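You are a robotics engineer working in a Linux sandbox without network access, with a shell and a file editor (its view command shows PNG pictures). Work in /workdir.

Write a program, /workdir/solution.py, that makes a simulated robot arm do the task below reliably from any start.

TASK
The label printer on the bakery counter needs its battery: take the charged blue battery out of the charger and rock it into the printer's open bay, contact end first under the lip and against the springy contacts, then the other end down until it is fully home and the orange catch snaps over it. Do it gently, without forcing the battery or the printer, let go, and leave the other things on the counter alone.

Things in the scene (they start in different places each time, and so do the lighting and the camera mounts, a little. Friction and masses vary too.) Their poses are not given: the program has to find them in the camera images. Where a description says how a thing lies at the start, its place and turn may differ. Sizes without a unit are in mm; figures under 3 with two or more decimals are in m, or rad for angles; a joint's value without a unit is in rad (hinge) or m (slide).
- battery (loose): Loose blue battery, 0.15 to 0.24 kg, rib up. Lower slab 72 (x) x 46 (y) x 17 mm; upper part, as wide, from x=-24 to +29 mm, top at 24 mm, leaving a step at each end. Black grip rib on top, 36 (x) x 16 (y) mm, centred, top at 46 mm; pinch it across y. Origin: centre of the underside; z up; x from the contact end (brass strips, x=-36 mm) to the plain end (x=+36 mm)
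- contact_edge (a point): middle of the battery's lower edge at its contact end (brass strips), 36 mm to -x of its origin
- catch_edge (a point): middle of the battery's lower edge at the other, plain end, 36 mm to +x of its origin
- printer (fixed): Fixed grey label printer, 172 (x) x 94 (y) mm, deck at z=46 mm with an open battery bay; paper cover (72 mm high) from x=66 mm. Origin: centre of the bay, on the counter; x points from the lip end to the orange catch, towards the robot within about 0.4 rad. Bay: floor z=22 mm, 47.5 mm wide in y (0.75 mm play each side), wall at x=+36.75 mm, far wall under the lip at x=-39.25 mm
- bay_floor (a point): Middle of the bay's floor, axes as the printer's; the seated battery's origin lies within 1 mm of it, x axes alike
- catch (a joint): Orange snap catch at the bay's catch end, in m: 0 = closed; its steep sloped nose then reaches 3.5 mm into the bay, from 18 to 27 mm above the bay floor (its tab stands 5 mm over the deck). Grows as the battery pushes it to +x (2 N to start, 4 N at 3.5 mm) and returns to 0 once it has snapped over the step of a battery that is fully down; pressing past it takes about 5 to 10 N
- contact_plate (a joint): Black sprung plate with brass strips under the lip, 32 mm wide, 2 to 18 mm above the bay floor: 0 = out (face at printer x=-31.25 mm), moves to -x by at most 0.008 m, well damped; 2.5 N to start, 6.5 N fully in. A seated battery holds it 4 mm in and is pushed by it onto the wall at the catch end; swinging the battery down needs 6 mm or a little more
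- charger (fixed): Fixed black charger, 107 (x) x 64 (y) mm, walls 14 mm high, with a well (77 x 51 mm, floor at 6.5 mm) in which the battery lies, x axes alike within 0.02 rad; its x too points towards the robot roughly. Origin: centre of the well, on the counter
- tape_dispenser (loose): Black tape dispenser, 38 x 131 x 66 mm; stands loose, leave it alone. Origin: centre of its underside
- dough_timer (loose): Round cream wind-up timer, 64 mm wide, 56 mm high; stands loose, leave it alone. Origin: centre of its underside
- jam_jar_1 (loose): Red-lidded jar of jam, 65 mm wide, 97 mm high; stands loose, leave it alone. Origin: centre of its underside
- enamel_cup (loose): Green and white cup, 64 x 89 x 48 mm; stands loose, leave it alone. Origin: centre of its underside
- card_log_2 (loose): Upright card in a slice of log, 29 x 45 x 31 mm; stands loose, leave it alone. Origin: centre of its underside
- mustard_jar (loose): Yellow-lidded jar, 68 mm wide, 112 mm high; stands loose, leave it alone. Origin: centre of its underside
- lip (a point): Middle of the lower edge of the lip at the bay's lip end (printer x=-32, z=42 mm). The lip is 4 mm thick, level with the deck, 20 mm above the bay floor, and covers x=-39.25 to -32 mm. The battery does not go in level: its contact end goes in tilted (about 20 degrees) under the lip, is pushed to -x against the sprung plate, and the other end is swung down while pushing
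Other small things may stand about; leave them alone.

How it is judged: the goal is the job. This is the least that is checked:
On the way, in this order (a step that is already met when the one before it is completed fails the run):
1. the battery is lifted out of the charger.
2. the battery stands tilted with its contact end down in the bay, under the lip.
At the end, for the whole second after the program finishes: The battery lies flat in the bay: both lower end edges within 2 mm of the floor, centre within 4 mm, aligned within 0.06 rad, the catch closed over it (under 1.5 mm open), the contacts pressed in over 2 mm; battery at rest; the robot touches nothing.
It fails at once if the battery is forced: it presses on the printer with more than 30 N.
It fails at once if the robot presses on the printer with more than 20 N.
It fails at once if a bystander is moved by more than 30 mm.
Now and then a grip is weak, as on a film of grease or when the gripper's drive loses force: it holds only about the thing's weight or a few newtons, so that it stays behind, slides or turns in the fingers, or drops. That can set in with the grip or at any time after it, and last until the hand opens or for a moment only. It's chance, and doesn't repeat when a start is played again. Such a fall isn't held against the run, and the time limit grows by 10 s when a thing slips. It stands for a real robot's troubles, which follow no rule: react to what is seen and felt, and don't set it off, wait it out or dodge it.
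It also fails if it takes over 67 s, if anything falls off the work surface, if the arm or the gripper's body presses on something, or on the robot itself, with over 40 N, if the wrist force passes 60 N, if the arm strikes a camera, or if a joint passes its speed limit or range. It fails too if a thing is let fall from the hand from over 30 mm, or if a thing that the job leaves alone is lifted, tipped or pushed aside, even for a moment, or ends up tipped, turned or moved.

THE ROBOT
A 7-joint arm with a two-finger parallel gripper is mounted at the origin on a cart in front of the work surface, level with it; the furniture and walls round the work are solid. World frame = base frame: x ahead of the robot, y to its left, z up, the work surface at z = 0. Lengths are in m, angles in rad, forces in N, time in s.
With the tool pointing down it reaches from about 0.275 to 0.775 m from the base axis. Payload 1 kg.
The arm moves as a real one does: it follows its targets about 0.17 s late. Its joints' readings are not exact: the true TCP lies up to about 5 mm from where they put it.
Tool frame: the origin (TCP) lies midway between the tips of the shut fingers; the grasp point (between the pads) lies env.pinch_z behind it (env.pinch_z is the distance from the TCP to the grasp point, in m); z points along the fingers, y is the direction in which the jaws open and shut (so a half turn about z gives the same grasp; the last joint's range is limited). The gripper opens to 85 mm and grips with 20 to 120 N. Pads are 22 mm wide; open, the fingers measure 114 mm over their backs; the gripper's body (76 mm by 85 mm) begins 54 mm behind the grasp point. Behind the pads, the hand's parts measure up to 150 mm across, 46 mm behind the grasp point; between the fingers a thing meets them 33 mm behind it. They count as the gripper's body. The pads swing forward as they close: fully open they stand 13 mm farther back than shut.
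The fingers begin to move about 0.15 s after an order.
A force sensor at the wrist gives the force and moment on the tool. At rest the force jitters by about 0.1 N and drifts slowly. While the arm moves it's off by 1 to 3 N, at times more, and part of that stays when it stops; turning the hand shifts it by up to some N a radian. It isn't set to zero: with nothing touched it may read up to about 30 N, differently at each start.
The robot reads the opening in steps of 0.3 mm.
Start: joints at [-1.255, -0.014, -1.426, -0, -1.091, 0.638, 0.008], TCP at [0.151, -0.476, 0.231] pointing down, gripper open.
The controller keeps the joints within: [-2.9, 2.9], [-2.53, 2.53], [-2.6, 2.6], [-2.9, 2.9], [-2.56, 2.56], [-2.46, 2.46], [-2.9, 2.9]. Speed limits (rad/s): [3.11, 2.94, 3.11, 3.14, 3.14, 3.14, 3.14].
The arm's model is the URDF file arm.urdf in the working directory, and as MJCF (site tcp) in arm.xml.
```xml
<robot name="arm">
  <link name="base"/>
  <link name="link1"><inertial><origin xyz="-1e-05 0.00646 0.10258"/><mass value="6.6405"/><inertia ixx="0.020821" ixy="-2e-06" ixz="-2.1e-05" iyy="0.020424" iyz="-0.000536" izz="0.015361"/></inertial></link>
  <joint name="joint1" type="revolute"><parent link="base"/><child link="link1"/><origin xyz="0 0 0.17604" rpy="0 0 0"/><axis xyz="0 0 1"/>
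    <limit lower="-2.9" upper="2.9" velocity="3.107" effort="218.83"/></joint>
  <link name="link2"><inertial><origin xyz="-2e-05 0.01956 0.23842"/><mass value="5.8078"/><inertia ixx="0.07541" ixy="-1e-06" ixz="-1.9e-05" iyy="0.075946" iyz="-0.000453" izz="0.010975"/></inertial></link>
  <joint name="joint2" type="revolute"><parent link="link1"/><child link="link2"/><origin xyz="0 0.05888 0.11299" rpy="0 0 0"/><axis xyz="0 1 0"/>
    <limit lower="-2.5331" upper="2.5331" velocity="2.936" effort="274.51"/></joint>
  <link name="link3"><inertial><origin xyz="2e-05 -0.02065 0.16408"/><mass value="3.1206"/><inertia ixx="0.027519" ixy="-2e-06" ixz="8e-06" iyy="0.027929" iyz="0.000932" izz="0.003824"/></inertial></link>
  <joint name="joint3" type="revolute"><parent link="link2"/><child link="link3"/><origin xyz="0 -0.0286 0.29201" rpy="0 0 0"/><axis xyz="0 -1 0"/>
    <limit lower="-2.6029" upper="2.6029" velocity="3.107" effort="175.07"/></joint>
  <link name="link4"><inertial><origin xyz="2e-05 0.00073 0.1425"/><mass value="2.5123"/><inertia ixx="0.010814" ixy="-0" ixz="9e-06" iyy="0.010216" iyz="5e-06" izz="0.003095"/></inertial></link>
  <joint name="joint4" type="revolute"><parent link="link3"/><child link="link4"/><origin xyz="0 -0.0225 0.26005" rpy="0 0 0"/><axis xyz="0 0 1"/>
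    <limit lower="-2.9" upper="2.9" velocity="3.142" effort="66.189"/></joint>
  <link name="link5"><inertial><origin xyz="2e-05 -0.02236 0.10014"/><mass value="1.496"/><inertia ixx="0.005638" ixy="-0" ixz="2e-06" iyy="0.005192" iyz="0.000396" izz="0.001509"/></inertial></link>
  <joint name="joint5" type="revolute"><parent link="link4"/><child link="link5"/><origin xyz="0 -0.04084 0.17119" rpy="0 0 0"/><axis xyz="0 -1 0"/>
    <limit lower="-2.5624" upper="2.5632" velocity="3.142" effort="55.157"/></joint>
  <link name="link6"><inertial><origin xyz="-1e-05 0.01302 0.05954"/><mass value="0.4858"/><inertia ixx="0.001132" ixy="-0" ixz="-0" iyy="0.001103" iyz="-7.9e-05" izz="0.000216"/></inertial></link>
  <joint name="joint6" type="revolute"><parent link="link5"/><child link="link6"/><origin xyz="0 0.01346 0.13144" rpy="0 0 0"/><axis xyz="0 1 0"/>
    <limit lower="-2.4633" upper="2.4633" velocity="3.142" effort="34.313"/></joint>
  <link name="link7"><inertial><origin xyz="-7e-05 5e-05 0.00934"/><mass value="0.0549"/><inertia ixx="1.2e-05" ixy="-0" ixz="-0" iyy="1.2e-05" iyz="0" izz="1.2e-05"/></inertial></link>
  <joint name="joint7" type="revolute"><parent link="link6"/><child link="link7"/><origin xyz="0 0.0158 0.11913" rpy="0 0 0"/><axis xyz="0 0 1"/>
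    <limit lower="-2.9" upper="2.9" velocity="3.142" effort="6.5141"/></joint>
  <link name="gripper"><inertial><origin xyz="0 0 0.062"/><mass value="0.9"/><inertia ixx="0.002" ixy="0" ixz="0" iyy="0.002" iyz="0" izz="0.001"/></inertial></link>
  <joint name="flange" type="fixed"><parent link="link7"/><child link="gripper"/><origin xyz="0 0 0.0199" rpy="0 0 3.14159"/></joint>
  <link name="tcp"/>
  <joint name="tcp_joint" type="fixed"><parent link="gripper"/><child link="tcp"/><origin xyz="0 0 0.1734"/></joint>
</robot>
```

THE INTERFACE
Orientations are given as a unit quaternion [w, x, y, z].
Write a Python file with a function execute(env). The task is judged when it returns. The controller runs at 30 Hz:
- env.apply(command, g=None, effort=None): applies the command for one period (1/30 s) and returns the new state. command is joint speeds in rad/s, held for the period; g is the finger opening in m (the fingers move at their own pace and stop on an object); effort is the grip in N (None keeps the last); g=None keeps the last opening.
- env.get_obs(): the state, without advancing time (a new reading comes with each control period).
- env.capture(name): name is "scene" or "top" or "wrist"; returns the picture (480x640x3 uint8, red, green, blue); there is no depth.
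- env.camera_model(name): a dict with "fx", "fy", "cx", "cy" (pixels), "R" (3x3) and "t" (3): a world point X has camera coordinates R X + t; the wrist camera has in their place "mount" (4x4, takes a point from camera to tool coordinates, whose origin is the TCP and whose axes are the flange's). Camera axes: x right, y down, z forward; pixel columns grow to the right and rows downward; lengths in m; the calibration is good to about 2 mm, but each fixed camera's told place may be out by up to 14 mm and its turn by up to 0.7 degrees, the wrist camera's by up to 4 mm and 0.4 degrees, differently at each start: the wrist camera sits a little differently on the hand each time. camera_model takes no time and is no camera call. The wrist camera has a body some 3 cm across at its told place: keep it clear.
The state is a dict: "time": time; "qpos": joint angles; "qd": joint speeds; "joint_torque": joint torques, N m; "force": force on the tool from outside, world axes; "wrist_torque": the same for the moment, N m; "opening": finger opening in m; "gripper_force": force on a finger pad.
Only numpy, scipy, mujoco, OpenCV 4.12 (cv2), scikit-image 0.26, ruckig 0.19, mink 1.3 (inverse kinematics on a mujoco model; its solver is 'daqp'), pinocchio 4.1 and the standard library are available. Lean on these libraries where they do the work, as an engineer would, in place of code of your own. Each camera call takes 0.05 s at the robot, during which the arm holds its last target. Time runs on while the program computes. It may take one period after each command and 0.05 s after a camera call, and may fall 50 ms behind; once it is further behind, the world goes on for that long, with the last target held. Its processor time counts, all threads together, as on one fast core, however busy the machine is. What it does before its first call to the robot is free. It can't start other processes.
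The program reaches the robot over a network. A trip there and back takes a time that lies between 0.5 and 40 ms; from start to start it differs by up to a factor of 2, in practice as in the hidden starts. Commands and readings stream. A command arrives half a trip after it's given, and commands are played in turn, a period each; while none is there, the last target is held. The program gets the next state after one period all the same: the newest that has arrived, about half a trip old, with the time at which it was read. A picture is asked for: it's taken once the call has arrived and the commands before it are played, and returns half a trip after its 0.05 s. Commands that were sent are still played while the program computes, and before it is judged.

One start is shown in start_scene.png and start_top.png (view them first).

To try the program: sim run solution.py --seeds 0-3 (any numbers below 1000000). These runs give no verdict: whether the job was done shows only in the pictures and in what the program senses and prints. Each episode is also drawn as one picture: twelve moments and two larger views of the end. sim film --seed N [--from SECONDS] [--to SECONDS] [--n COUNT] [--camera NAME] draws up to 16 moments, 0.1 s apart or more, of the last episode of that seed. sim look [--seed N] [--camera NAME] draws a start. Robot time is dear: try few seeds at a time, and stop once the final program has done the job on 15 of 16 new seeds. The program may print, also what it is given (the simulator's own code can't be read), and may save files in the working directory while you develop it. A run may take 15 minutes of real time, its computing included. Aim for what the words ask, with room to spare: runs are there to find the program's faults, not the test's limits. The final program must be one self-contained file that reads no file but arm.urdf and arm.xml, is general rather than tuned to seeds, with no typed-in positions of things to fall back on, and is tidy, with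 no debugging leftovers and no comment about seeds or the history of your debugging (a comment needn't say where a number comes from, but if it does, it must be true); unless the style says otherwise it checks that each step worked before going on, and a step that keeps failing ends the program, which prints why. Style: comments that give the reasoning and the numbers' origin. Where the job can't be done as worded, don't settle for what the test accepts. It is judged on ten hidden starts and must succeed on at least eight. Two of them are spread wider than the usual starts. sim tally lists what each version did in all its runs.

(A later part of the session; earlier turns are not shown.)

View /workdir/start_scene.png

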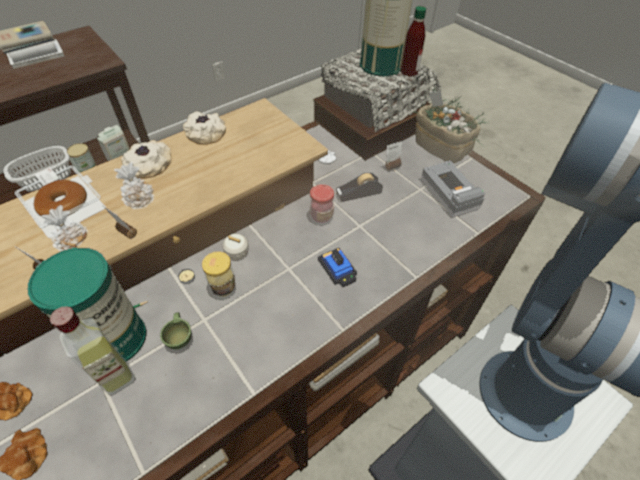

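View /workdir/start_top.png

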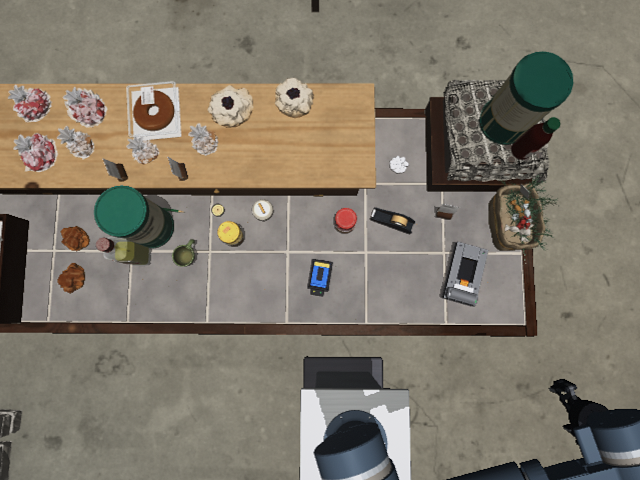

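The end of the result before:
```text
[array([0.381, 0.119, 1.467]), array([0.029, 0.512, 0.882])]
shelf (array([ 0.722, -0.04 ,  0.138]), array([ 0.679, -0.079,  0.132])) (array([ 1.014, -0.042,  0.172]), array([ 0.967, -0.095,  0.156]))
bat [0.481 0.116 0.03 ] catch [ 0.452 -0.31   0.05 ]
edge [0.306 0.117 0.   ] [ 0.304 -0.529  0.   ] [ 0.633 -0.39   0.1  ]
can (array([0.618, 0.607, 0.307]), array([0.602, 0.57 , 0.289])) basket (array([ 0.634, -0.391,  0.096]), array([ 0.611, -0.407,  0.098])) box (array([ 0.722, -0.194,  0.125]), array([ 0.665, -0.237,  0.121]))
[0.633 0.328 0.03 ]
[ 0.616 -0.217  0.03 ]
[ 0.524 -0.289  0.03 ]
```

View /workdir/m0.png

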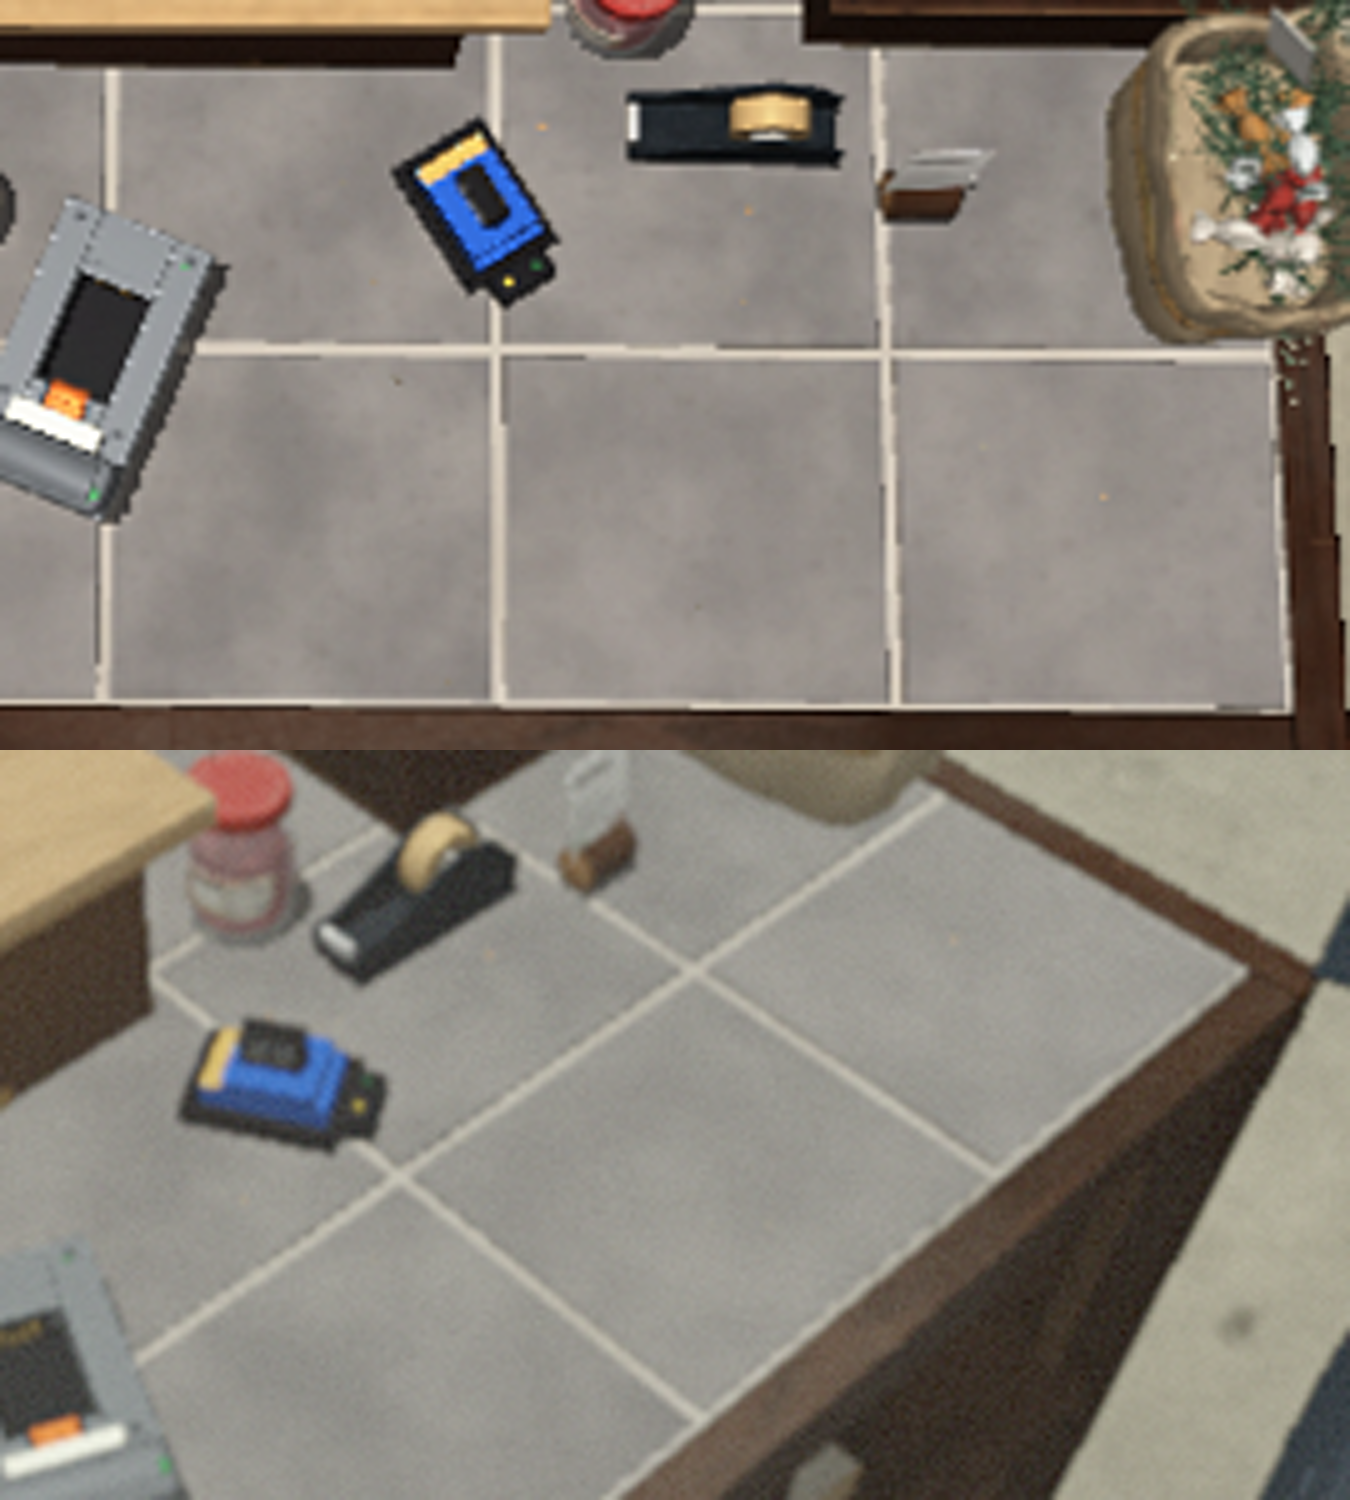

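```bash
cd /workdir; cat > p1.py <<'E'
import numpy as np, cv2, pickle, mujoco, mink, time
from scipy.spatial.transform import Rotation as Rot
DT=1/30
def pose(p=(0,0,0),rx=0,ry=0,rz=0):
    T=np.eye(4);T[:3,:3]=Rot.from_euler('xyz',[rx,ry,rz]).as_matrix();T[:3,3]=p;return T
class Arm:
    def __init__(s,env):
        s.m=mujoco.MjModel.from_xml_path('arm.xml');s.c=mink.Configuration(s.m);s.f=mink.Configuration(s.m)
        s.env=env;s.o=env.get_obs();s.q=s.o['qpos'].copy();s.c.update(s.q)
        s.t=mink.FrameTask('tcp','site',1.0,0.3);s.p=mink.PostureTask(s.m,[0,1e-3,1e-3,1e-3,1e-3,1e-3,0]);s.p.set_target(s.q);s.log=[]
    def fk(s,q):
        s.f.update(q);return s.f.get_transform_frame_to_world('tcp','site').as_matrix()
    def step(s,T,g=None,e=None):
        s.t.set_target(mink.SE3.from_matrix(T))
        for i in range(2):
            s.c.integrate_inplace(mink.solve_ik(s.c,[s.t,s.p],DT,'daqp',1e-8),DT)
        v=np.clip((s.c.q-s.q)/DT,-2,2);s.q=s.q+v*DT
        s.o=s.env.apply(v,g,e);s.log.append((s.o,s.q.copy(),T))
    def move(s,T,dur,hold=.5):
        A=s.fk(s.q);r=Rot.from_matrix(T[:3,:3]@A[:3,:3].T).as_rotvec();n=int(dur/DT)
        for i in range(1,n+1):
            u=i/n;u=u**3*(10-15*u+6*u*u);X=np.eye(4);X[:3,:3]=Rot.from_rotvec(r*u).as_matrix()@A[:3,:3];X[:3,3]=A[:3,3]+u*(T[:3,3]-A[:3,3]);s.step(X)
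        for i in range(int(hold/DT)): s.step(T)
def at(c,u,v,z):
    o=-c['R'].T@c['t'];d=c['R'].T@np.array([(u-c['cx'])/c['fx'],(v-c['cy'])/c['fy'],1]);return o+d*(z-o[2])/d[2]
def execute(env):
    a=Arm(env);c=env.camera_model('top');shots=[]
    def shot():
        im=env.capture('wrist');shots.append((im,a.fk(a.o['qpos']),a.o));cv2.imwrite(f'd/p1_{len(shots)}.png',im[...,::-1])
    print(a.fk(a.q))
    B=pose(at(c,366,221,.03)*[1,1,0],rz=np.pi+.62); P=pose(at(c,289,248,.046)*[1,1,0],rz=np.pi-.38)
    G=lambda x,z,t:pose((x,0,z))@pose(ry=t)@pose(ry=np.pi)
    a.move(B@G(0,.2,.26),3);shot()
    a.move(B@G(0,.12,.26),1);shot()
    a.move(B@G(0,.075,.26),1);shot()
    a.move(B@G(0,.2,.26),1,0)
    a.move(P@G(0,.2,.0),2);shot()
    a.move(P@G(0.02,.13,0),1);shot()
    a.move(P@G(0.01,.10,-.17),1);shot()
    a.move(P@G(0.01,.10,.26),1);shot()
    for i in range(30): a.step(P@G(0.01,.10,.26),0.016)
    shot()
    pickle.dump((shots,env.camera_model('wrist'),a.log),open('d/p1.pkl','wb'))
E
sim run p1.py --seeds 0; python -c "
import cv2,numpy as np
im=[cv2.imread(f'd/p1_{i}.png') for i in range(1,9)];im.append(im[0]*0)
cv2.imwrite('m0.png',np.vstack([np.hstack(im[3*j:3*j+3]) for j in range(3)]))"
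```

View /workdir/m0.png

```text
seed 0: ran (17.21 s)
  peaks (forces smoothed over 0.04 s; joint_speed as a share of its limit): {'wrist_N': 1.35, 'joint_speed': 0.43}
  printed:
    [[ 3.02907956e-01 -9.53019765e-01 -3.11199832e-04  1.51400341e-01]
     [-9.53019058e-01 -3.02908111e-01  1.16252171e-03 -4.76206068e-01]
     [-1.20217112e-03 -5.55577050e-05 -9.99999276e-01  2.30713178e-01]
     [ 0.00000000e+00  0.00000000e+00  0.00000000e+00  1.00000000e+00]]
seed 0 drawn, picture: /workdir/pics/film_2_0.png
1 run
```

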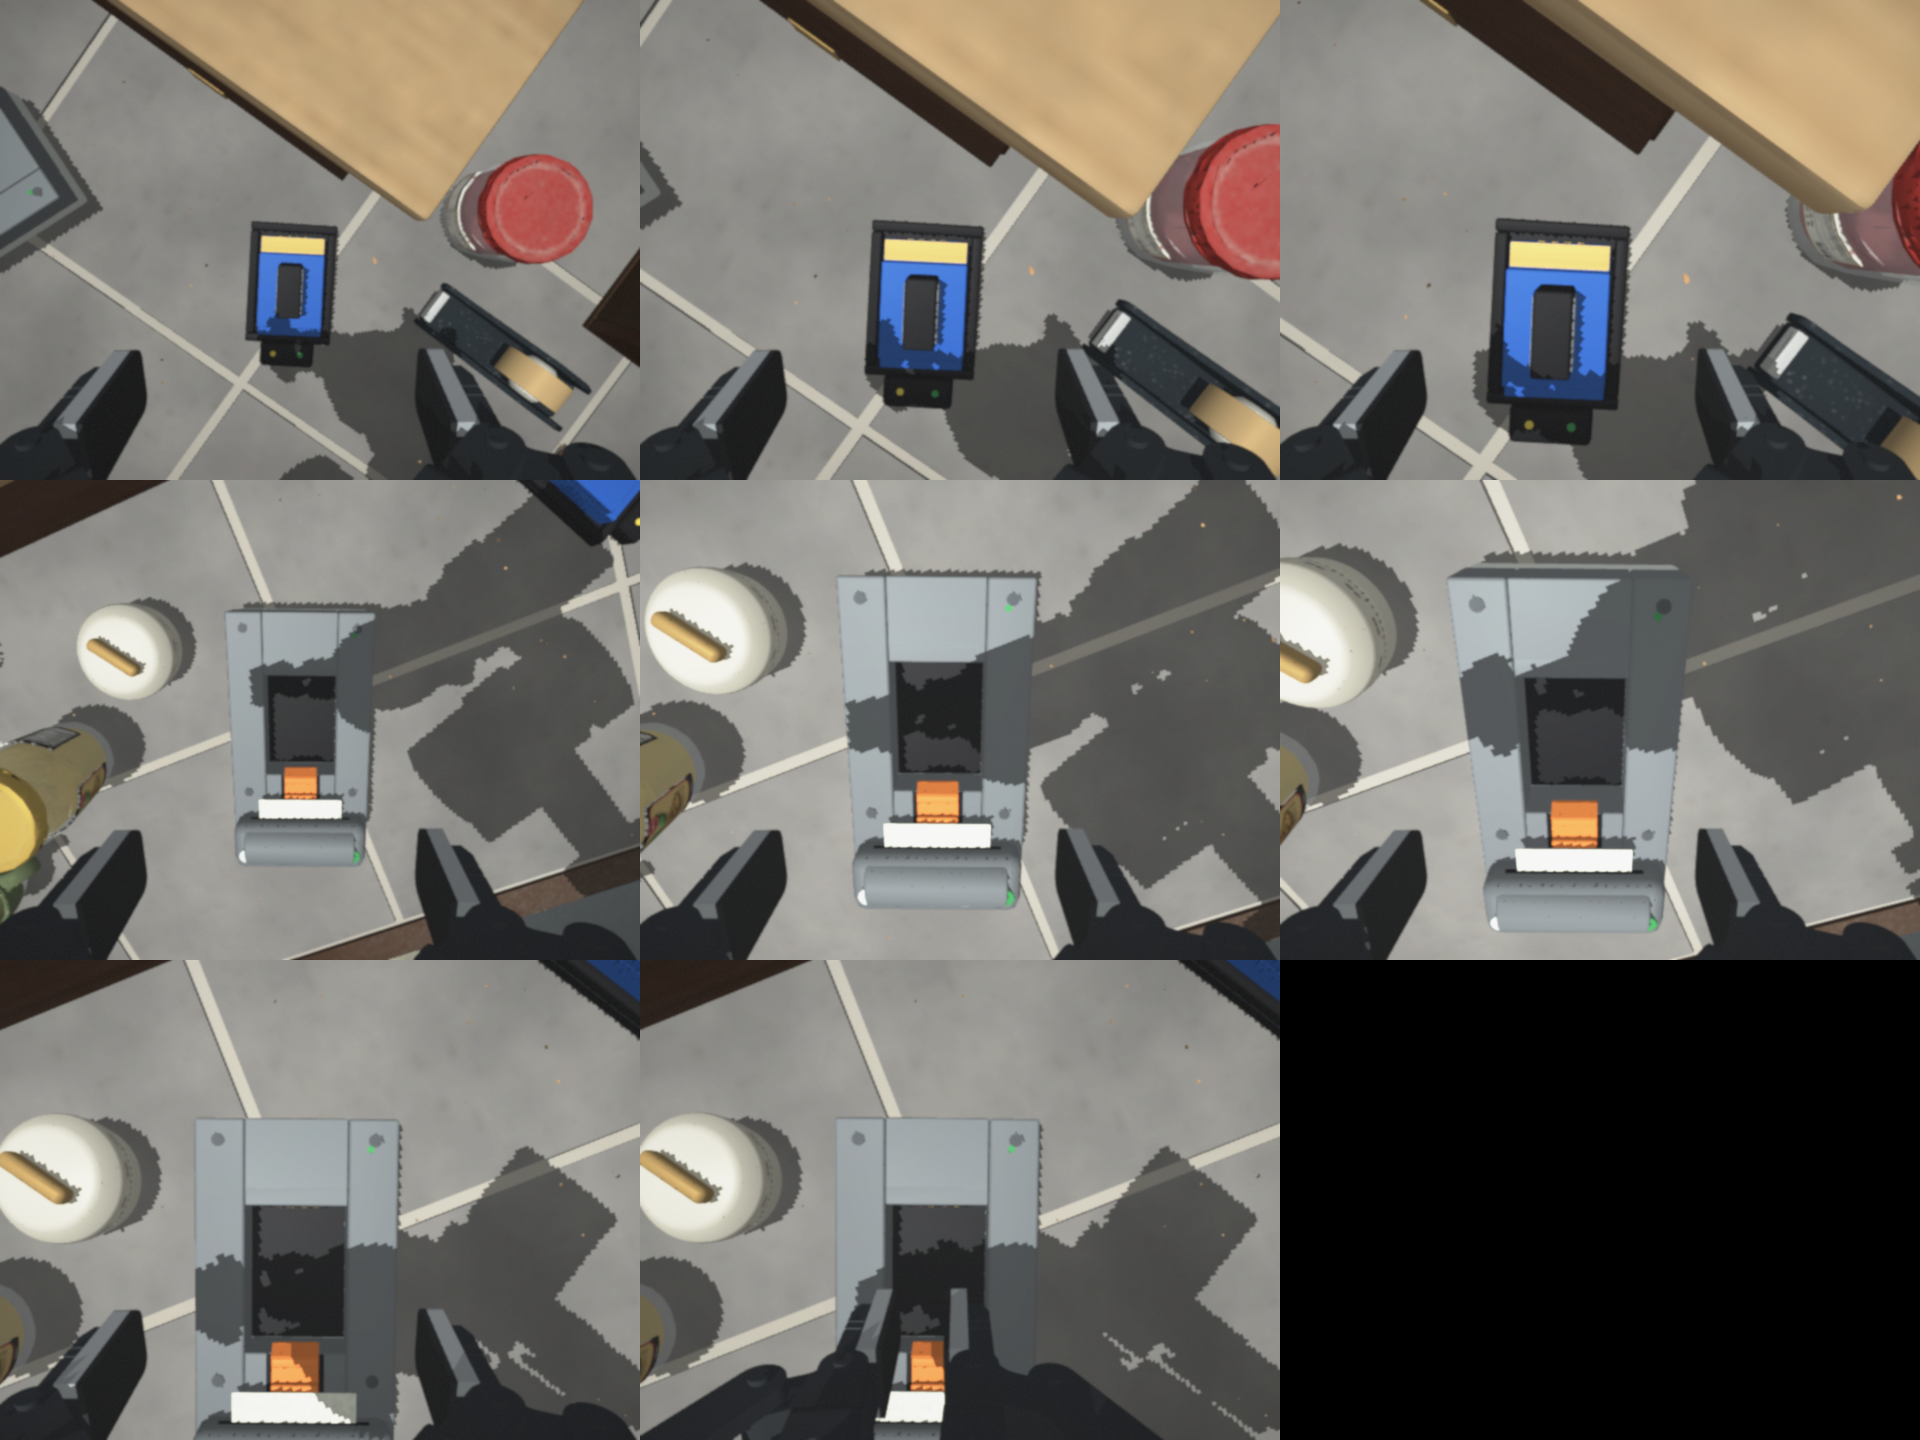

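```bash
cd /workdir; cat > t1.py <<'E'
import cv2,numpy as np,pickle
np.set_printoptions(precision=2,suppress=True,linewidth=160)
z=lambda i,x,y,w,h,f:cv2.resize(cv2.imread(f'd/p1_{i}.png')[y:y+h,x:x+w],None,fx=f,fy=f,interpolation=cv2.INTER_CUBIC)
im=np.hstack([z(3,190,200,170,270,4),z(7,190,200,170,270,4),z(5,210,130,170,270,4)])
cv2.imwrite('m0.png',(255*(im/255.)**.7).astype(np.uint8))
shots,cm,log=pickle.load(open('d/p1.pkl','rb'))
from p1 import *
class E:
    def get_obs(s): return log[0][0]
a=Arm(E())
for i in range(90,len(log),4):
    o,q,T=log[i];X=a.fk(o['qpos'])
    print(round(o['time'],2),(X-T)[:3,3]*1e3,(a.fk(q)-T)[:3,3]*1e3,(o['qpos']-q)*1e3,o['force'],o['opening'])
E
python t1.py
```

View /workdir/m0.png

```text
3.03 [-1.37 -1.23  0.7 ] [-0.  0.  0.] [-1.94 -4.94 -3.83 -0.53 -2.31 -2.    3.06] [  8.02  15.71 -27.61] 0.085536
3.17 [-0.35 -0.61  0.8 ] [-0.  0.  0.] [-0.87 -2.42 -1.14 -0.26 -0.8  -0.69  0.68] [  7.77  15.73 -28.03] 0.085536
3.3 [-0.01 -0.4   0.9 ] [-0.  0.  0.] [-0.52 -1.66 -0.21 -0.17 -0.33 -0.26  0.07] [  7.84  15.68 -27.68] 0.085536
3.43 [ 0.17 -0.25  0.82] [-0.  0.  0.] [-0.27 -1.07  0.26 -0.13 -0.06 -0.07 -0.04] [  7.69  15.68 -27.61] 0.085536
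3.62 [ 0.27 -0.13  0.96] [-0.  0.  0.] [-0.07 -0.75  0.9  -0.13 -0.08  0.28  0.03] [  7.53  15.79 -27.63] 0.085536
3.75 [ 0.34 -0.11  5.24] [-0.  0.  0.] [-0.04 -2.07  7.95 -0.29 -1.72  6.93  1.39] [  7.58  15.81 -27.81] 0.085536
3.88 [ 1.51 -0.19 16.54] [-0.  0.  0.] [ 0.   -5.72 25.95 -0.69 -5.33 22.13  4.12] [  7.79  15.64 -27.05] 0.085536
4.02 [ 2.38 -0.36 24.33] [-0.  0.  0.] [ -0.03 -10.59  35.96  -1.3   -9.39  29.99   6.87] [  7.46  16.63 -26.62] 0.085536
4.15 [ 0.68 -0.07 24.34] [-0.  0.  0.] [ -0.   -13.55  33.82  -1.74 -12.43  32.71   8.18] [  7.79  15.58 -27.57] 0.085536
4.28 [-0.06  0.05 20.06] [-0.  0.  0.] [  0.01 -13.1   26.26  -1.77 -11.86  27.64   7.35] [  7.68  15.85 -27.74] 0.085536
4.42 [-0.25  0.05 12.23] [-0.  0.  0.] [ 0.   -8.68 15.48 -1.25 -7.86 17.19  4.78] [  7.18  16.19 -27.81] 0.085536
4.55 [-0.22  0.02  4.35] [-0.  0.  0.] [ 0.01 -3.01  5.73 -0.56 -3.05  6.62  1.81] [  7.97  16.19 -27.9 ] 0.085536
4.68 [ 0.34 -0.05  1.76] [-0.  0.  0.] [ 0.03 -1.04  2.31 -0.18 -0.71  1.87  0.4 ] [  7.28  15.59 -27.38] 0.085536
4.82 [ 0.81 -0.15  1.65] [-0.  0.  0.] [ 0.01 -1.01  1.85 -0.12 -0.05  0.5   0.04] [  7.54  15.85 -27.56] 0.085536
4.95 [ 0.74 -0.11  1.41] [-0.  0.  0.] [ 0.05 -1.    1.38 -0.1   0.07  0.2  -0.04] [  7.59  15.97 -27.62] 0.085536
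5.13 [ 0.56 -0.08  1.17] [-0.  0.  0.] [ 0.02 -1.01  0.92 -0.03  0.04  0.13 -0.04] [  7.37  15.73 -27.57] 0.085536
5.27 [ 0.59 -0.11  2.43] [-0.  0.  0.] [ 0.02 -1.78  2.69 -0.25 -0.8   1.9   0.47] [  7.67  15.55 -27.37] 0.085536
5.4 [ 0.65 -0.11  6.5 ] [-0.  0.  0.] [ 0.01 -4.96  7.46 -0.64 -3.48  7.    2.05] [  7.46  16.09 -27.64] 0.085536
5.53 [ 0.81 -0.11 11.36] [-0.  0.  0.] [ 0.05 -9.39 12.41 -1.2  -6.59 12.56  3.74] [  7.88  15.57 -27.15] 0.085536
5.67 [ 0.58 -0.09 13.52] [-0.  0.  0.] [  0.04 -11.99  14.11  -1.6   -8.61  15.48   4.84] [  8.34  15.8  -26.83] 0.085536
5.8 [ 0.2  -0.01 12.23] [-0.  0.  0.] [  0.07 -11.54  12.24  -1.61  -8.48  14.48   4.67] [  7.85  15.88 -27.46] 0.085536
5.93 [-0.   0.   8.2] [-0.  0.  0.] [ 0.06 -8.    8.02 -1.22 -6.01  9.96  3.3 ] [  8.21  15.91 -27.32] 0.085536
6.07 [-0.01  0.03  3.53] [-0.  0.  0.] [ 0.08 -3.39  3.56 -0.57 -2.67  4.42  1.45] [  7.72  16.25 -27.5 ] 0.085536
6.2 [ 0.3  -0.02  1.36] [-0.  0.  0.] [ 0.06 -1.08  1.5  -0.18 -0.63  1.31  0.37] [  7.84  15.94 -27.55] 0.085536
6.33 [ 0.71 -0.12  1.25] [-0.  0.  0.] [ 0.04 -0.9   1.26 -0.12 -0.    0.3   0.04] [  7.83  15.88 -27.55] 0.085536
6.47 [ 0.66 -0.12  1.13] [-0.  0.  0.] [ 0.04 -0.88  1.04 -0.12  0.05  0.15 -0.04] [  7.73  15.95 -27.48] 0.085536
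6.6 [ 0.61 -0.09  1.04] [-0.  0.  0.] [ 0.07 -0.88  0.86 -0.11  0.09  0.08 -0.01] [  7.82  15.87 -27.48] 0.085536
6.78 [ 0.57 -0.08 -1.43] [-0.  0.  0.] [ 0.05  1.63 -1.41  0.28  1.83 -2.79 -0.99] [  7.76  16.09 -27.49] 0.085536
6.92 [  0.57  -0.09 -14.26] [-0.  0.  0.] [  0.03  14.28 -13.74   2.01  11.18 -17.96  -6.06] [  7.74  15.94 -27.57] 0.085536
7.05 [ -3.39   1.11 -34.28] [-0.  0.  0.] [  0.    31.09 -34.16   4.92  20.05 -33.1  -11.13] [  7.21  15.46 -28.62] 0.085536
7.18 [ -1.13   1.83 -39.24] [-0.  0.  0.] [  0.04  31.4  -44.65   7.76  23.47 -45.23 -13.67] [  7.47  16.6  -27.59] 0.085536
7.32 [  1.52   0.69 -34.  ] [-0.  0.  0.] [  0.06  21.54 -45.68   5.06  21.05 -47.65 -13.23] [  8.16  16.13 -27.3 ] 0.085536
7.45 [  2.07   0.26 -23.54] [-0.  0.  0.] [  0.12  11.32 -35.91   2.95  14.24 -37.65  -9.87] [  7.54  16.46 -27.31] 0.085536
7.58 [  1.85   0.06 -10.39] [-0.  0.  0.] [  0.15   4.14 -17.23   1.35   6.87 -19.5   -5.03] [  8.35  15.88 -27.52] 0.085536
7.72 [ 1.22 -0.06 -2.07] [-0.  0.  0.] [-0.06  0.95 -3.74  0.63  2.19 -5.91 -2.16] [  7.91  16.12 -27.47] 0.085536
7.85 [ 0.73 -1.88 -1.02] [-0.  0.  0.] [ -4.62   2.65   0.44   3.04   1.33  -0.72 -12.29] [  8.02  15.86 -27.66] 0.085536
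7.98 [ 2.41 -6.71 -0.2 ] [-0.  0.  0.] [-15.96   7.48   6.44   9.61   2.9    2.15 -41.47] [  7.5   15.35 -27.77] 0.085536
8.12 [  6.   -13.2    2.84] [-0.  0.  0.] [-31.72  12.48  16.03  19.14   5.56   5.17 -84.33] [  7.62  15.56 -27.2 ] 0.085536
8.25 [  8.62 -20.22   4.11] [-0.  0.  0.] [ -49.55   15.13   19.98   29.11    8.37    6.22 -132.53] [  7.92  14.82 -27.39] 0.085536
8.38 [ 10.43 -26.59   3.65] [-0. -0.  0.] [ -65.9    13.12   16.15   36.63   10.39    1.85 -177.4 ] [  7.21  15.26 -26.93] 0.085536
8.52 [ 13.42 -31.6    3.9 ] [-0. -0.  0.] [ -77.57    5.52    7.68   39.18   11.41  -10.55 -211.63] [  7.06  16.02 -27.48] 0.085536
8.65 [ 14.83 -34.34   3.63] [-0. -0. -0.] [ -82.24   -5.71   -4.77   35.94   11.01  -22.51 -230.11] [  7.8   13.99 -28.08] 0.085536
8.78 [ 12.83 -34.96   2.42] [-0. -0. -0.] [ -79.4   -21.16  -22.85   27.95    8.74  -31.25 -231.03] [  9.02  16.   -27.76] 0.085536
8.92 [ 12.6  -33.04   5.02] [-0. -0. -0.] [ -70.31  -33.79  -31.15   17.7     6.09  -36.33 -215.48] [  7.26  16.08 -26.54] 0.085536
9.05 [ 11.42 -28.86   5.39] [-0. -0. -0.] [ -57.29  -36.92  -33.12    8.44    3.17  -36.41 -186.57] [  6.9   15.53 -27.18] 0.085536
9.18 [  9.24 -22.97   5.15] [-0. -0. -0.] [ -42.62  -34.51  -30.23    1.99    0.87  -31.74 -148.28] [  7.83  15.89 -27.2 ] 0.085536
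9.32 [  6.73 -16.08   5.02] [-0. -0. -0.] [ -28.29  -28.48  -23.26   -1.14   -0.3   -23.88 -105.2 ] [  7.89  16.59 -27.61] 0.085536
9.45 [ 4.2  -9.51  4.97] [-0. -0. -0.] [-15.54 -20.89 -14.49  -2.59  -0.8  -14.75 -62.85] [  7.88  16.5  -27.  ] 0.085536
9.58 [ 2.08 -4.36  4.9 ] [-0. -0. -0.] [ -5.88 -13.94  -6.55  -3.1   -1.02  -6.62 -27.86] [  7.8   16.39 -27.15] 0.085536
9.72 [ 0.93 -1.94  3.56] [-0. -0. -0.] [-1.41 -7.62 -1.82 -3.11 -1.05 -2.02 -8.2 ] [  7.63  15.94 -27.6 ] 0.085536
9.85 [ 0.46 -1.72  1.72] [-0. -0. -0.] [-0.77 -3.43 -0.55 -3.15 -1.02 -0.5  -2.02] [  8.1   16.13 -27.01] 0.085536
9.98 [ 0.2  -1.27  0.95] [-0. -0. -0.] [-0.59 -1.69  0.01 -2.16 -1.06 -0.1  -0.45] [  7.7   16.05 -27.21] 0.085536
10.12 [ 0.1  -0.68  0.76] [-0. -0. -0.] [-0.33 -1.    0.46 -1.12 -0.99 -0.02 -0.09] [  8.04  16.09 -27.13] 0.085536
10.3 [ 0.09 -0.35  1.23] [-0. -0. -0.] [-0.28 -0.44  2.03 -0.47 -1.02  1.29 -0.2 ] [  7.97  15.95 -27.08] 0.085536
10.43 [ 1.46 -0.68  6.67] [-0. -0. -0.] [-1.73  1.43 14.77 -0.28 -1.2  11.98 -1.62] [  8.03  15.99 -27.24] 0.085536
10.57 [ 5.19 -0.79 16.09] [-0. -0. -0.] [-4.16  4.91 37.14 -0.27 -1.39 27.09 -4.01] [  8.25  15.93 -26.33] 0.085536
10.7 [ 5.8  -1.74 18.38] [-0. -0. -0.] [-6.09  8.28 45.87 -0.27 -2.85 35.88 -5.97] [  8.69  15.93 -26.11] 0.085536
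10.83 [ 4.76 -2.37 17.29] [-0. -0.  0.] [-6.5   7.72 43.5  -0.29 -4.46 36.79 -6.6 ] [  7.62  15.97 -27.74] 0.085536
10.97 [ 3.81 -1.87 14.83] [-0. -0.  0.] [-5.21  3.15 33.52 -0.22 -4.5  29.12 -5.55] [  8.23  16.47 -27.64] 0.085536
11.1 [ 1.97 -0.85  8.64] [-0. -0.  0.] [-2.82  0.58 18.19  0.29 -2.85 16.37 -3.27] [  7.71  15.63 -27.91] 0.085536
11.23 [ 0.47 -0.15  2.83] [-0. -0.  0.] [-0.8   0.07  5.84  0.37 -0.99  5.6  -1.12] [  7.6   16.58 -27.69] 0.085536
11.37 [0.59 0.23 1.4 ] [-0. -0.  0.] [-0.22 -0.21  2.55  0.29 -0.12  1.51 -0.29] [  7.41  16.2  -27.46] 0.085536
11.5 [0.8  0.36 1.32] [-0. -0.  0.] [-0.16 -0.52  2.01  0.31  0.07  0.38 -0.1 ] [  7.58  16.33 -27.65] 0.085536
11.63 [0.6  0.32 1.  ] [-0. -0.  0.] [-0.11 -0.54  1.35  0.31  0.12  0.17 -0.02] [  7.56  16.21 -27.2 ] 0.085536
11.82 [0.4  0.31 0.88] [-0. -0.  0.] [ 0.26 -1.02  0.54 -0.02  0.07 -0.18  0.21] [  7.88  16.32 -27.27] 0.085536
11.96 [-0.11  0.5   2.49] [-0. -0.  0.] [  5.51 -10.34  -6.96  -6.48  -1.28  -6.48   5.79] [  7.91  16.3  -27.46] 0.085536
12.09 [-1.96  2.6   6.45] [-0. -0.  0.] [ 18.21 -34.07 -26.4  -17.97  -3.56 -21.81  16.03] [  8.02  16.63 -27.08] 0.085536
12.22 [-3.24  2.65  9.32] [-0. -0.  0.] [ 25.75 -50.32 -39.13 -27.46  -6.36 -31.45  23.58] [  7.6   16.46 -26.81] 0.085536
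12.36 [-2.41  1.88  9.84] [-0. -0.  0.] [ 25.99 -54.03 -42.01 -30.53  -7.68 -36.96  25.58] [  8.1   16.82 -27.42] 0.085536
12.49 [-1.73  1.02  7.73] [-0. -0.  0.] [ 20.77 -45.94 -36.69 -25.92  -7.32 -34.06  21.47] [  7.94  17.01 -27.19] 0.085536
12.62 [-0.82  0.4   4.46] [-0. -0.  0.] [ 12.17 -28.03 -22.73 -15.9   -4.82 -22.15  13.13] [  7.78  16.37 -27.41] 0.085536
12.76 [0.16 0.05 1.53] [-0. -0.  0.] [ 4.19 -9.55 -7.56 -6.   -1.73 -8.69  5.05] [  7.9   16.45 -27.11] 0.085536
12.89 [0.31 0.11 0.73] [-0. -0.  0.] [ 1.17 -2.74 -1.55 -1.65 -0.39 -2.36  1.31] [  7.98  16.27 -27.21] 0.085536
13.03 [0.27 0.33 1.06] [-0. -0.  0.] [ 0.75 -2.14 -0.34 -0.48 -0.1  -0.58  0.3 ] [  8.09  16.04 -27.17] 0.085536
13.16 [0.33 0.36 1.06] [-0. -0.  0.] [ 0.54 -1.68  0.16 -0.16  0.05 -0.11 -0.01] [  8.1   16.21 -27.06] 0.085536
13.34 [0.36 0.22 0.78] [-0. -0.  0.] [ 0.17 -0.8   0.65  0.03  0.08  0.2  -0.12] [  7.86  16.2  -27.13] 0.085536
13.47 [0.38 0.17 0.7 ] [-0. -0.  0.] [-6.03 11.87 14.71  8.76  0.72 14.7  -5.54] [  7.71  16.09 -27.22] 0.085536
13.61 [ 2.12  0.37 -0.25] [-0. -0.  0.] [-26.74  51.59  58.62  37.4    1.87  53.11 -22.5 ] [  8.3   16.34 -27.42] 0.085536
13.74 [ 2.44 -0.79 -1.45] [-0. -0.  0.] [-48.5   85.1   97.09  65.17   1.12  89.11 -46.56] [  7.99  16.22 -27.28] 0.085536
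13.88 [ 1.67 -0.58 -1.18] [-0. -0.  0.] [-64.68  97.7  117.63  90.25  -2.98 105.33 -71.81] [  7.64  16.71 -27.31] 0.085536
14.01 [ 0.53 -0.61 -0.88] [-0. -0.  0.] [-65.96  84.49 108.58  95.77  -5.95  93.75 -83.06] [  7.92  16.25 -27.05] 0.085536
14.14 [-0.6  -0.46 -0.78] [0. 0. 0.] [-48.59  54.01  73.65  73.95  -4.99  62.68 -67.61] [  7.85  16.8  -27.72] 0.085536
14.28 [-1.42 -0.05 -0.79] [0. 0. 0.] [-21.79  22.63  31.68  35.72  -2.57  28.46 -33.32] [  7.65  16.13 -27.62] 0.085536
14.41 [-0.7   0.12 -0.36] [0. 0. 0.] [ -6.32   6.72   9.39  11.15  -0.81   8.84 -10.1 ] [  8.09  16.02 -27.53] 0.085536
14.54 [0.72 0.02 0.44] [0. 0. 0.] [-2.78  3.1   5.    3.48 -0.1   2.71 -2.76] [  7.85  16.04 -27.5 ] 0.085536
14.68 [ 0.88 -0.16  0.47] [0. 0. 0.] [-1.75  1.85  3.16  1.21 -0.    0.97 -0.87] [  7.9   16.13 -27.78] 0.085536
14.81 [ 0.6  -0.06  0.44] [0. 0. 0.] [-0.93  0.8   1.8   0.52  0.03  0.44 -0.32] [  8.01  16.24 -27.61] 0.085536
14.99 [0.52 0.17 0.67] [0. 0. 0.] [-0.28 -0.09  1.16  0.13  0.11  0.18 -0.09] [  8.02  16.17 -27.67] 0.085536
15.12 [0.45 0.17 0.66] [0. 0. 0.] [-0.13 -0.25  0.94  0.01  0.08  0.12 -0.05] [  7.79  16.16 -27.61] 0.070956
15.26 [0.41 0.25 0.69] [0. 0. 0.] [ 0.   -0.39  0.83  0.02  0.1   0.11 -0.11] [  7.78  16.07 -27.6 ] 0.051516
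15.39 [0.42 0.23 0.68] [0. 0. 0.] [-0.01 -0.42  0.78 -0.02  0.12  0.07 -0.04] [  7.82  16.06 -27.64] 0.030780000000000002
15.53 [0.41 0.23 0.66] [0. 0. 0.] [ 0.02 -0.42  0.75 -0.04  0.1   0.04 -0.03] [  7.76  16.04 -27.7 ] 0.0162
15.66 [0.41 0.21 0.67] [0. 0. 0.] [ 0.01 -0.45  0.72 -0.09  0.11  0.05 -0.08] [  7.9   16.06 -27.78] 0.015876
15.79 [0.37 0.21 0.65] [0. 0. 0.] [ 0.03 -0.44  0.7  -0.04  0.06  0.05 -0.08] [  7.97  16.11 -27.69] 0.015876
```

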